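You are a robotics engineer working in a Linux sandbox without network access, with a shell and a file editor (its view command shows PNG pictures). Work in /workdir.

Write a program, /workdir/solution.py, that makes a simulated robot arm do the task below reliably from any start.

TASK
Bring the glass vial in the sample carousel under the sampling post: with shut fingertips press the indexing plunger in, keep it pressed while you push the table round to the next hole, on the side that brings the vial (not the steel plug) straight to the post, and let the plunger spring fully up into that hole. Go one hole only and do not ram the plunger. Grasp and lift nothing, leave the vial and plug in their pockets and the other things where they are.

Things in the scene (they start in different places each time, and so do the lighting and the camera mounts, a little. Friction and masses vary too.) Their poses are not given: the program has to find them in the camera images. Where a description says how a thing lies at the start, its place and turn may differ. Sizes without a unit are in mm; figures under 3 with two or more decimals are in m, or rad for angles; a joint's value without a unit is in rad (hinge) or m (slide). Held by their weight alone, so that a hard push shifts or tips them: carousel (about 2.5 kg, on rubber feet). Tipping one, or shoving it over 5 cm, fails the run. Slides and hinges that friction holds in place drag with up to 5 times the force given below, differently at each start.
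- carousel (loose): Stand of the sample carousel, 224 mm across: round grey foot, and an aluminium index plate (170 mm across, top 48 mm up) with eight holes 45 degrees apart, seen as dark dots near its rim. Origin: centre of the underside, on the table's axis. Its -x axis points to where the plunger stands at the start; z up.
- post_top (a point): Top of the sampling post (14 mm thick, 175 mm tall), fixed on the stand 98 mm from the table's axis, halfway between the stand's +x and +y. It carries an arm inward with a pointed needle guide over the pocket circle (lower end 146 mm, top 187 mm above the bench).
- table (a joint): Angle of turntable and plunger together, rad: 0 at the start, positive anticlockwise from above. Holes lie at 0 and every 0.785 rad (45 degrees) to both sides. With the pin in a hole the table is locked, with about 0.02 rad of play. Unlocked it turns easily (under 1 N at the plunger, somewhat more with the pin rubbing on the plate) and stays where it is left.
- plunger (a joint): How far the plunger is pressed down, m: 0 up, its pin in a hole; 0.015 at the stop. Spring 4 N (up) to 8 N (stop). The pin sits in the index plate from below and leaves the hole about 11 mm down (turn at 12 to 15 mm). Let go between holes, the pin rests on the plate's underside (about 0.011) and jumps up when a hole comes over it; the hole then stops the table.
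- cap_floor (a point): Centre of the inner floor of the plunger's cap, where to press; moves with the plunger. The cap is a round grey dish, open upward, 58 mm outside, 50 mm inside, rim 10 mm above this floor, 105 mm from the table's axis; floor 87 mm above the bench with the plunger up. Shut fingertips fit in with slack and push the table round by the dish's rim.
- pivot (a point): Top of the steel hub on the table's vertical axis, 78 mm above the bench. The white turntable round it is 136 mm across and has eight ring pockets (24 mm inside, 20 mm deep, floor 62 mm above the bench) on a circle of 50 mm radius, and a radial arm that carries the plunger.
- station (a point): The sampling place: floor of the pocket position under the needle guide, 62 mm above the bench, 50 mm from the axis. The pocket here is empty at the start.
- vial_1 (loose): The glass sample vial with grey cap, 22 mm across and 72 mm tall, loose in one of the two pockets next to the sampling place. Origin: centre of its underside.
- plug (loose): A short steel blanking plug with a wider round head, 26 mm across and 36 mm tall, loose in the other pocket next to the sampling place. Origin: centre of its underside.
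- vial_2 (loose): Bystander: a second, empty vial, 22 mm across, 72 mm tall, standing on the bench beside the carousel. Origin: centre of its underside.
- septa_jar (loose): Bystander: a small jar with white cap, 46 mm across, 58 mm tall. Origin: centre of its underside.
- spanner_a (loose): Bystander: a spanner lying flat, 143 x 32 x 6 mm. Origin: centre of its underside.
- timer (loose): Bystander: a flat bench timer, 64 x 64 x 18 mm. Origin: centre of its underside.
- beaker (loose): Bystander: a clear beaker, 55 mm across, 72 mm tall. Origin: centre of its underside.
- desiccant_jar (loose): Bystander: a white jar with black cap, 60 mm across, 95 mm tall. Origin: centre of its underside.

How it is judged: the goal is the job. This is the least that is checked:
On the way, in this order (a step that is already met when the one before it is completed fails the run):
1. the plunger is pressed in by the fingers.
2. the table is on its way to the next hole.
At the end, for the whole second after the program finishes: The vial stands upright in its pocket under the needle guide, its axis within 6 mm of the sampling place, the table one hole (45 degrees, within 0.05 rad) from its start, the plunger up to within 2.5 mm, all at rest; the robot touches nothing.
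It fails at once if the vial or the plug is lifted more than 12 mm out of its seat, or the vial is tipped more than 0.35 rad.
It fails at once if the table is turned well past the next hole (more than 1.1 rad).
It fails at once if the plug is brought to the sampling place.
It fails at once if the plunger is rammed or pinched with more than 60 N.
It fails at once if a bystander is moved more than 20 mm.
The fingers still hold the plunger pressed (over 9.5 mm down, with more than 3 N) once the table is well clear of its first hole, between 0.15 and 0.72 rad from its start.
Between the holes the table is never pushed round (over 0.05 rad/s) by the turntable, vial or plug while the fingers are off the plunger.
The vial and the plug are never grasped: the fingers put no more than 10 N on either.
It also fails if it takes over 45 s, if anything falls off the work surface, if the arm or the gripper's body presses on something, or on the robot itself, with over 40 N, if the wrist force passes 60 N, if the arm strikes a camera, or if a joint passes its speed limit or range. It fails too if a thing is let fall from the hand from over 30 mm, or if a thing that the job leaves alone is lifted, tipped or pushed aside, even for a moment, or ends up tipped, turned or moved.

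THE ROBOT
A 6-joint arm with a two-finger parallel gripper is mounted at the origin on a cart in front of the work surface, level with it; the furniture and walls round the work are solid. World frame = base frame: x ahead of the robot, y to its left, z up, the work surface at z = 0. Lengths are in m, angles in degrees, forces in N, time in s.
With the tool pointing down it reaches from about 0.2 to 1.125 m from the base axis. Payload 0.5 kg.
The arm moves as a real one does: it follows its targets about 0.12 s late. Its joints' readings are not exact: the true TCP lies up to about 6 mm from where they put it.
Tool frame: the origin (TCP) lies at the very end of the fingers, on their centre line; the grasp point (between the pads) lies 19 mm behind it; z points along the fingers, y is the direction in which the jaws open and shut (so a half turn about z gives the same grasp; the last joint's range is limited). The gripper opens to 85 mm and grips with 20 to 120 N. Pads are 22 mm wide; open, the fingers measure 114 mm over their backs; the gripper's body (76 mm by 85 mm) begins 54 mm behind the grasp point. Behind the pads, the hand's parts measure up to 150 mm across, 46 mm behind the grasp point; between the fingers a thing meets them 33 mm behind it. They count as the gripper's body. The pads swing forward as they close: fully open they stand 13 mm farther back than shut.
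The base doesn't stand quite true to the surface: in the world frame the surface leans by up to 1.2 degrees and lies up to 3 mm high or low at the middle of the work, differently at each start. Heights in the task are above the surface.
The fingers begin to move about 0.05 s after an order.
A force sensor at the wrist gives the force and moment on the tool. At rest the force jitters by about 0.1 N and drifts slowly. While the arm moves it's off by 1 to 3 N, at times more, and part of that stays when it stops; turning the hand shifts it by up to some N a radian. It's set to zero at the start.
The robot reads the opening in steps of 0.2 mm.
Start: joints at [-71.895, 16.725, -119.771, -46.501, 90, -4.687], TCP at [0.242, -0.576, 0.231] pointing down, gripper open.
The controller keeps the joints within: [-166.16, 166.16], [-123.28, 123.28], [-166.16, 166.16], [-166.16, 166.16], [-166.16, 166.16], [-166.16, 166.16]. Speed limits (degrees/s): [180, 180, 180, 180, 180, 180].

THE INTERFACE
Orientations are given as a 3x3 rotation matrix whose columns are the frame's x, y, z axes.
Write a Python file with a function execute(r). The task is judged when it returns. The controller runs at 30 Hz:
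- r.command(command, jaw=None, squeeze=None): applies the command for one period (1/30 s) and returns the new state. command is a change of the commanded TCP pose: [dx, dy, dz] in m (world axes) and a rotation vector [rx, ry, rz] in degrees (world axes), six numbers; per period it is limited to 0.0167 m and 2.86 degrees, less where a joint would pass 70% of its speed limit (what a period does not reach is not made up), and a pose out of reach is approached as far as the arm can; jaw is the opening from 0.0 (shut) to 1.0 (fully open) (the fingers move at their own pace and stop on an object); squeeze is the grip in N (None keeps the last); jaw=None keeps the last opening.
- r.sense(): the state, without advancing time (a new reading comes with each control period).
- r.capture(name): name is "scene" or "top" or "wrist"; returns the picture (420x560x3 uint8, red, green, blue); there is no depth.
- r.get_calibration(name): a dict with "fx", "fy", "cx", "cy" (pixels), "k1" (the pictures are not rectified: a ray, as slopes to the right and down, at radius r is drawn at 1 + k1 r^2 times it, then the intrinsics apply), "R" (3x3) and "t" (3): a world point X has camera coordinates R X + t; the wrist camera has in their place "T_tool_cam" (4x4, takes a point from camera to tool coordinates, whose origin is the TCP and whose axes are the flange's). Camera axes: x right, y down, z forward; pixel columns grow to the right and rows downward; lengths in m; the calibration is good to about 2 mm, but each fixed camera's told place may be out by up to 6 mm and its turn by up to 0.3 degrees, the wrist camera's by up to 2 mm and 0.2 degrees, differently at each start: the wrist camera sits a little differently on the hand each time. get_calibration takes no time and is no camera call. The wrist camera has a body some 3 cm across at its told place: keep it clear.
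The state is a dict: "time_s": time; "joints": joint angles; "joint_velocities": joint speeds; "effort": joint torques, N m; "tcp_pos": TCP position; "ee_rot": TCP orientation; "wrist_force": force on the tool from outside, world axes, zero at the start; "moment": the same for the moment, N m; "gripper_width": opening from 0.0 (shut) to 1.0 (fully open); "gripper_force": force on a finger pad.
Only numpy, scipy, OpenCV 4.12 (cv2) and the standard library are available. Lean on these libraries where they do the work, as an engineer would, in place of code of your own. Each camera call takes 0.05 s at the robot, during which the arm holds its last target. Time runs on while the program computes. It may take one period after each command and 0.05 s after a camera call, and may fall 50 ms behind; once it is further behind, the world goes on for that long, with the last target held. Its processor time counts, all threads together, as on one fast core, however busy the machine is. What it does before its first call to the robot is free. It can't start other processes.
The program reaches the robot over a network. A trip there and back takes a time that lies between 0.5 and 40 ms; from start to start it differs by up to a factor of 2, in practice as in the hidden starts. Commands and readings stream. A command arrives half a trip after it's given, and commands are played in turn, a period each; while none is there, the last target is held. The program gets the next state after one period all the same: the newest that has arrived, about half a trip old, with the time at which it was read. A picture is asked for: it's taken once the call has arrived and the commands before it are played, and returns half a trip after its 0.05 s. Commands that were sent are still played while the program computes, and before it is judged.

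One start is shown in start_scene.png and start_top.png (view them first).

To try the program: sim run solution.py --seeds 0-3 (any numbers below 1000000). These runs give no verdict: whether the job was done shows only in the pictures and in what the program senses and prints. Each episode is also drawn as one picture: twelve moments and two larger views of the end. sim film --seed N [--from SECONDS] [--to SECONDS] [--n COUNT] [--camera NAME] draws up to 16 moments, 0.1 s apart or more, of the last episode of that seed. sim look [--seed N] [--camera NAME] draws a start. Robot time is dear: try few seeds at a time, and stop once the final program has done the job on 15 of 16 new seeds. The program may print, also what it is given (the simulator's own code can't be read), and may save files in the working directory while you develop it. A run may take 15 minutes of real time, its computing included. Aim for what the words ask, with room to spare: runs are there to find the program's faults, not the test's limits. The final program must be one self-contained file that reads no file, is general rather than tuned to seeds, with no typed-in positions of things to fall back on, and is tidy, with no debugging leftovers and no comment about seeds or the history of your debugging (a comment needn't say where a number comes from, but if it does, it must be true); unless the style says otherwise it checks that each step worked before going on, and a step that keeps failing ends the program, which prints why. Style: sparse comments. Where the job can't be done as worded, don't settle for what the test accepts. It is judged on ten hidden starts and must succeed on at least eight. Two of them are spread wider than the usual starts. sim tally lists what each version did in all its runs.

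View /workdir/start_scene.png

View /workdir/start_top.png

```bash
cd /workdir; ls -la; sim --help; sim run --help; sim look --help; sim film --help; nproc; python3 -c "import cv2, scipy, numpy; print(cv2.__version__, scipy.__version__, numpy.__version__)"
```

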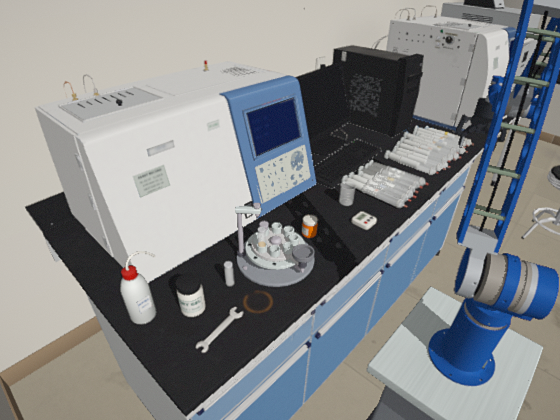

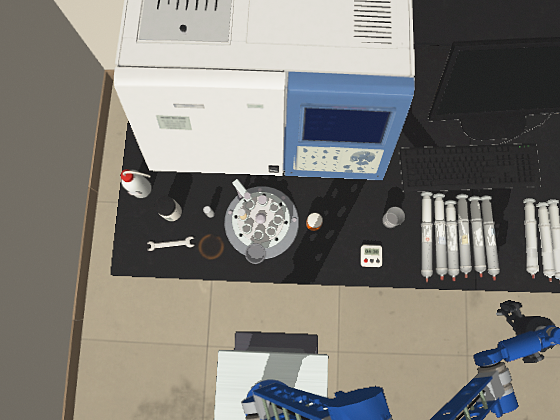

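```text
total 688
drwxr-xr-x  3 agent agent   4096 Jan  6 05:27 .
drwxr-xr-x 23 root  root    4096 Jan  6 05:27 ..
drwxr-xr-x  2 agent agent   4096 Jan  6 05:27 pics
-rw-r--r--  1 agent agent 369401 Jan  1  1970 start_scene.png
-rw-r--r--  1 agent agent 317895 Jan  1  1970 start_top.png
usage: sim [-h] {run,look,film,tally} ...

positional arguments:
  {run,look,film,tally}

options:
  -h, --help            show this help message and exit
usage: sim run [-h] [--seeds SEEDS] [--film] program

positional arguments:
  program

options:
  -h, --help     show this help message and exit
  --seeds SEEDS
  --film
usage: sim look [-h] [--seed SEED] [--camera CAMERA]

options:
  -h, --help       show this help message and exit
  --seed SEED
  --camera CAMERA
usage: sim film [-h] [--seed SEED] [--from START] [--to STOP] [--n N]
                [--camera CAMERA]

options:
  -h, --help       show this help message and exit
  --seed SEED
  --from START
  --to STOP
  --n N
  --camera CAMERA
4
4.12.0 1.16.1 2.3.5
```

```bash
cd /workdir; for s in 0 1 2 3; do sim look --seed $s; done; sim look --seed 0 --camera wrist; ls -la pics
```

```text
picture: /workdir/pics/look_1.png
picture: /workdir/pics/look_2.png
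picture: /workdir/pics/look_3.png
picture: /workdir/pics/look_4.png
picture: /workdir/pics/look_5.png
total 1828
drwxr-xr-x 2 agent agent   4096 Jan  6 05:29 .
drwxr-xr-x 3 agent agent   4096 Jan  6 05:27 ..
-rw-r--r-- 1 agent agent 372315 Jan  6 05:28 look_1.png
-rw-r--r-- 1 agent agent 378783 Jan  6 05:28 look_2.png
-rw-r--r-- 1 agent agent 383230 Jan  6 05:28 look_3.png
-rw-r--r-- 1 agent agent 383415 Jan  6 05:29 look_4.png
-rw-r--r-- 1 agent agent 338936 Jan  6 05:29 look_5.png
```

```bash
cd /workdir; python3 -c "
import cv2,numpy as np
im=[cv2.imread(f'pics/look_{i}.png') for i in range(1,6)]
print([i.shape for i in im])
cv2.imwrite('m.png',np.vstack([np.hstack(im[:3]),np.hstack(im[3:]+[im[0]*0])]))"
```

View /workdir/m.png

```text
[(420, 560, 3), (420, 560, 3), (420, 560, 3), (420, 560, 3), (420, 560, 3)]
```

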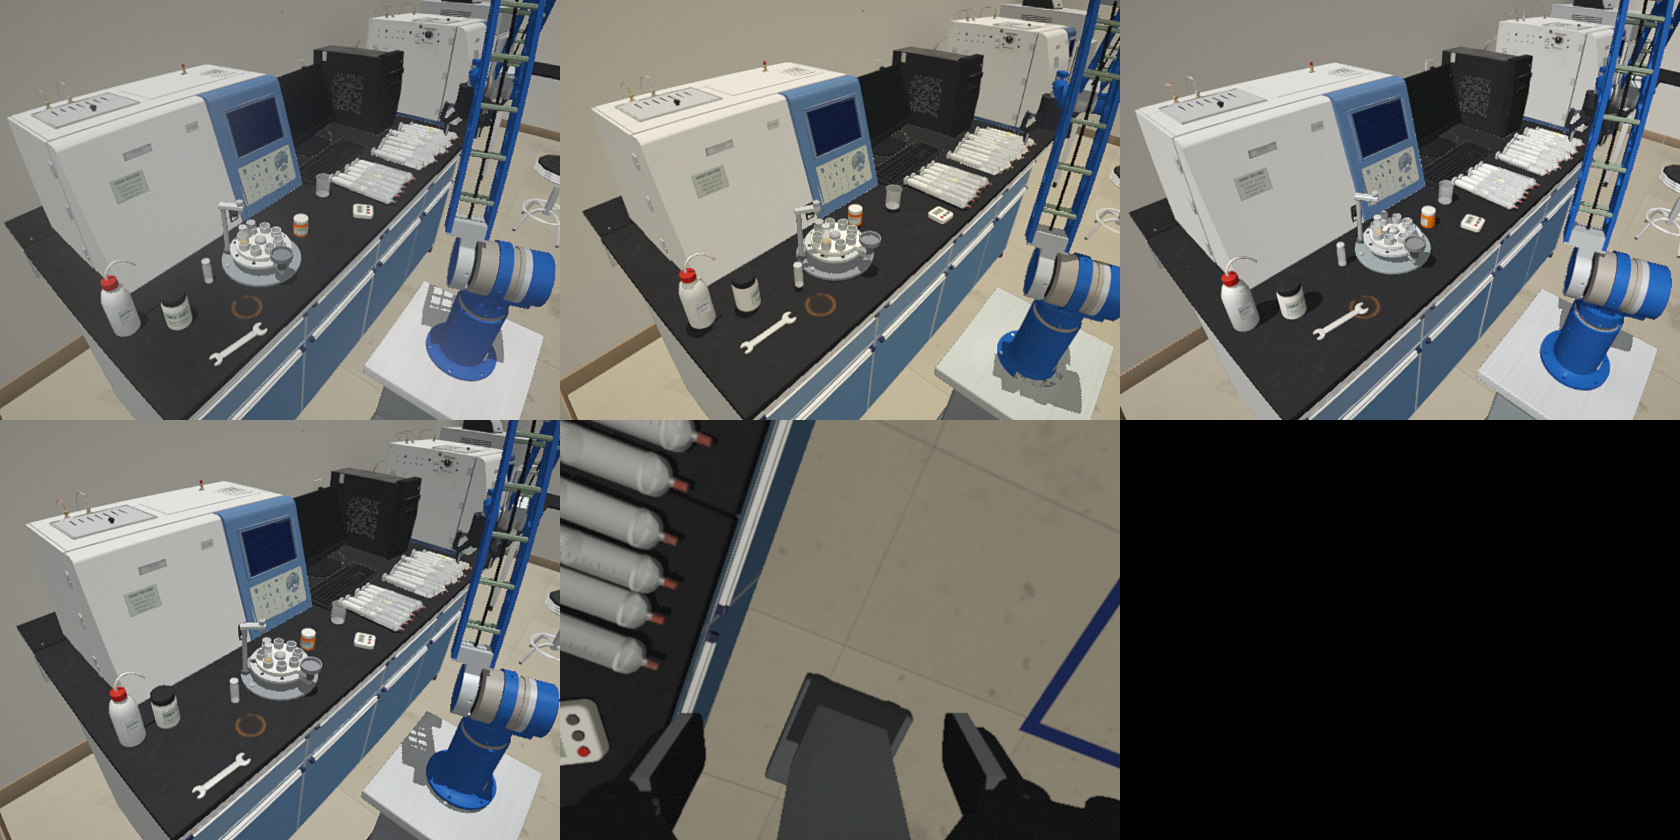

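```bash
cd /workdir; mkdir -p d; cat > probe0.py <<'E'
import numpy as np, cv2, pickle, time, os
def execute(r):
    np.set_printoptions(precision=4, suppress=True)
    s=r.sense(); print(s)
    d={'s':s}
    for n in ('top','scene','wrist'):
        d[n]=(r.capture(n), r.get_calibration(n)); print(n,d[n][1])
    pickle.dump(d,open('/workdir/d/p0_%d.pkl'%(time.time()*1000),'wb'))
E
sim run probe0.py --seeds 0-1; ls d; for s in 2 3 4 5 6 7 8 9 10 11 12 13; do sim look --seed $s --camera top; done
```

```text
seed 0: ran (1.47 s)
  peaks (forces smoothed over 0.04 s; joint_speed as a share of its limit): {'wrist_N': 0.06, 'joint_speed': 0.0}
  printed:
    {'time_s': 0.0, 'joints': array([ -71.8945,   16.7691, -119.8494,  -46.4707,   90.0003,   -4.6871]), 'joint_velocities': array([ 0.0215, -0.0064, -0.1048, -0.0011, -0.0318,  0.0115]), 'effort': array([ -0.0405, -22.3237,   9.3684,  -1.816 ,  -0.0111,   0.0205]), 'tcp_pos': array([ 0.2419, -0.5754,  0.2301]), 'ee_rot': array([[ 0.3874, -0.9219, -0.0008],
           [-0.9219, -0.3874,  0.0025],
           [-0.0026, -0.0002, -1.    ]]), 'wrist_force': array([0., 0., 0.]), 'moment': array([-0.    , -0.0005,  0.0003]), 'gripper_force': 0.0, 'gripper_width': 1.0000936768149882}
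    top {'fx': 471.65226060314353, 'fy': 471.65226060314353, 'cx': 283.7919812221042, 'cy': 208.46579068494532, 'k1': -0.07667061082663058, 'R': array([[-0.0046, -0.9999, -0.0101],
           [-0.9795,  0.0065, -0.2011],
           [ 0.2012,  0.0089, -0.9795]]), 't': array([0.0149, 0.5808, 1.3249])}
    scene {'fx': 360.2548121779215, 'fy': 360.2548121779215, 'cx': 275.4750698816274, 'cy': 213.35883463803327, 'k1': -0.0982511874561827, 'R': array([[-0.7598, -0.6496, -0.029 ],
           [-0.3528,  0.4492, -0.8208],
           [ 0.5462, -0.6134, -0.5704]]), 't': array([0.3961, 0.2981, 0.7536])}
    wrist {'fx': 409.08396435636257, 'fy': 409.08396435636257, 'cx': 278.6898299523748, 'cy': 211.8123941696269, 'k1': 0.03687175015012695, 'T_tool_cam': array([[-0.0007, -0.9503, -0.3112,  0.0793],
           [ 1.    , -0.0008,  0.0001,  0.0062],
           [-0.0003, -0.3112,  0.9503, -0.1418],
           [ 0.    ,  0.    ,  0.    ,  1.    ]])}
seed 1: ran (1.47 s)
  peaks (forces smoothed over 0.04 s; joint_speed as a share of its limit): {'wrist_N': 0.05, 'joint_speed': 0.0}
  printed:
    {'time_s': 0.0, 'joints': array([ -71.8959,   16.7695, -119.8489,  -46.4708,   89.9997,   -4.6867]), 'joint_velocities': array([-0.0219,  0.0177, -0.148 ,  0.0367,  0.0755,  0.0423]), 'effort': array([  0.3294, -17.2848,   9.3349,  -1.8045,   0.0613,   0.0477]), 'tcp_pos': array([ 0.2419, -0.5754,  0.2301]), 'ee_rot': array([[ 0.3874, -0.9219, -0.0008],
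           [-0.9219, -0.3874,  0.0024],
           [-0.0026, -0.0002, -1.    ]]), 'wrist_force': array([0., 0., 0.]), 'moment': array([0.0055, 0.0037, 0.0021]), 'gripper_force': 0.0, 'gripper_width': 1.0000936768149882}
    top {'fx': 471.65226060314353, 'fy': 471.65226060314353, 'cx': 283.7919812221042, 'cy': 208.46579068494532, 'k1': -0.07667061082663058, 'R': array([[-0.0189, -0.9998,  0.0048],
           [-0.9868,  0.0179, -0.1613],
           [ 0.1611, -0.0078, -0.9869]]), 't': array([0.0053, 0.5483, 1.3404])}
    scene {'fx': 360.2548121779215, 'fy': 360.2548121779215, 'cx': 275.4750698816274, 'cy': 213.35883463803327, 'k1': -0.0982511874561827, 'R': array([[-0.7282, -0.6853,  0.0083],
           [-0.3979,  0.4129, -0.8193],
           [ 0.5581, -0.5999, -0.5733]]), 't': array([0.4298, 0.319 , 0.7493])}
    wrist {'fx': 409.08396435636257, 'fy': 409.08396435636257, 'cx': 278.6898299523748, 'cy': 211.8123941696269, 'k1': 0.03687175015012695, 'T_tool_cam': array([[-0.0007, -0.9503, -0.3112,  0.0793],
           [ 1.    , -0.0008,  0.0001,  0.0062],
           [-0.0003, -0.3112,  0.9503, -0.1418],
           [ 0.    ,  0.    ,  0.    ,  1.    ]])}
2 run
p0_1799213366868.pkl
p0_1799213366887.pkl
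picture: /workdir/pics/look_6.png
picture: /workdir/pics/look_7.png
picture: /workdir/pics/look_8.png
picture: /workdir/pics/look_9.png
picture: /workdir/pics/look_10.png
picture: /workdir/pics/look_11.png
picture: /workdir/pics/look_12.png
picture: /workdir/pics/look_13.png
picture: /workdir/pics/look_14.png
picture: /workdir/pics/look_15.png
picture: /workdir/pics/look_16.png
picture: /workdir/pics/look_17.png
```

```bash
cd /workdir; python3 -c "
import cv2,numpy as np
im=[cv2.resize(cv2.imread(f'pics/look_{i}.png')[140:300,180:340],None,fx=3,fy=3,interpolation=cv2.INTER_CUBIC) for i in range(6,18)]
cv2.imwrite('m.png',np.vstack([np.hstack(im[i:i+4]) for i in (0,4,8)]))"
```

View /workdir/m.png

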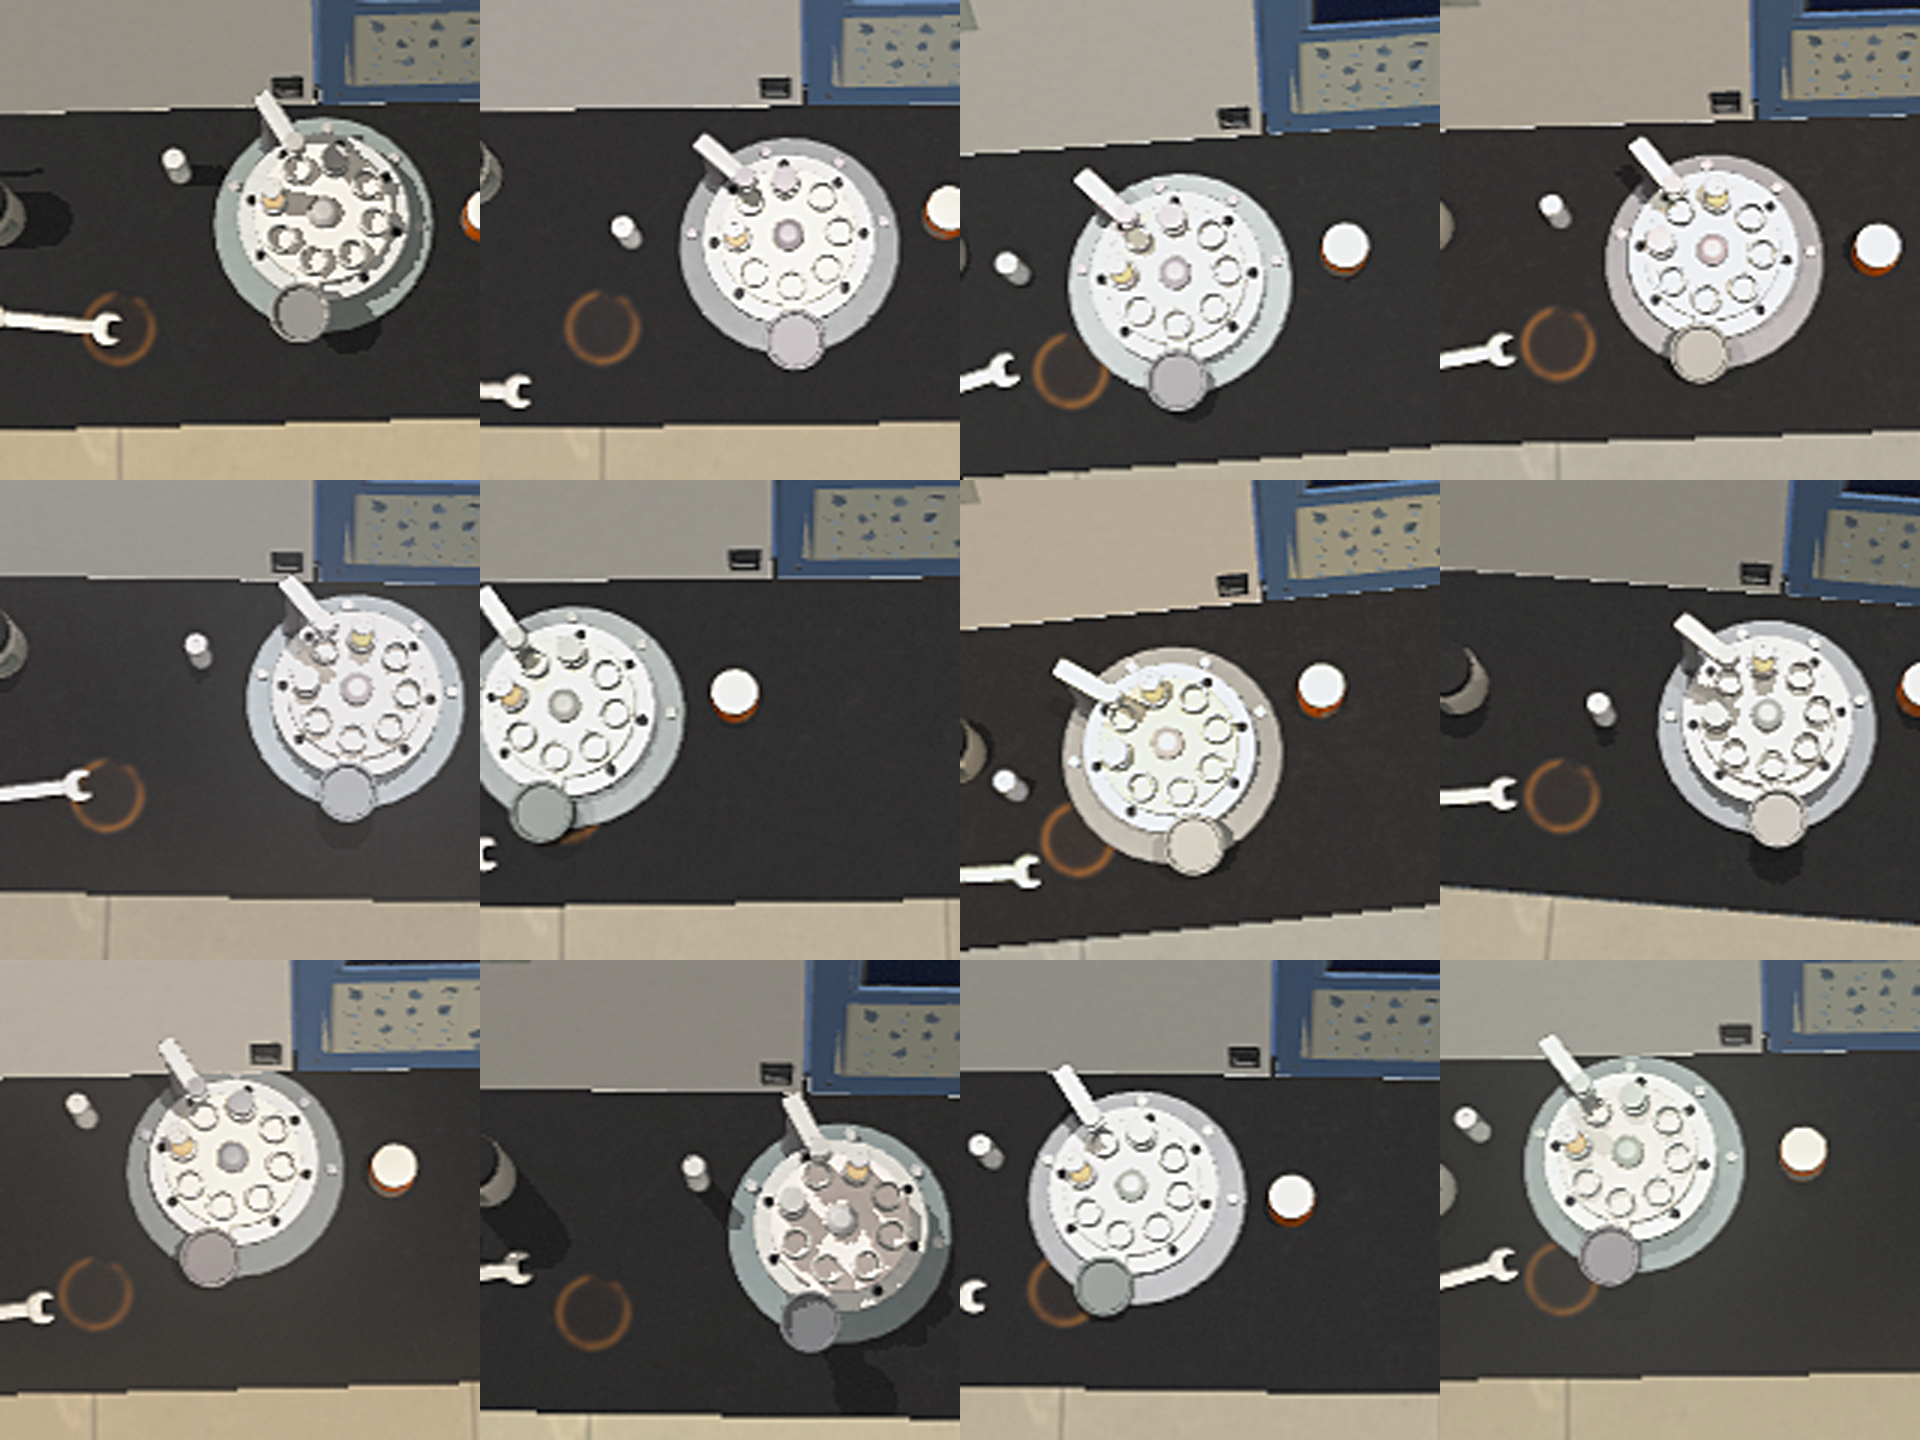

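```bash
cd /workdir; cat > t0.py <<'E'
import pickle,glob,cv2,numpy as np
out=[]
for f in sorted(glob.glob('d/p0*')):
    d=pickle.load(open(f,'rb')); im,c=d['top']
    print(-c['R'].T@c['t'])
    xs=np.arange(0.8,0.2,-0.001); ys=np.arange(0.4,-0.4,-0.001)
    X,Y=np.meshgrid(xs,ys,indexing='ij'); P=np.stack([X,Y,0*X+0.048],-1)@c['R'].T+c['t']
    u=P[...,:2]/P[...,2:]; u=u*(1+c['k1']*(u**2).sum(-1,keepdims=True))
    o=cv2.remap(im,(u[...,0]*c['fx']+c['cx']).astype('f4'),(u[...,1]*c['fy']+c['cy']).astype('f4'),cv2.INTER_CUBIC)
    out.append(o[...,::-1])
cv2.imwrite('m.png',np.hstack(out))
E
python3 t0.py
```

View /workdir/m.png

```text
[ 3.02478637e-01 -7.03454435e-04  1.41472460e+00]
[0.32510372 0.00589687 1.41124556]
```

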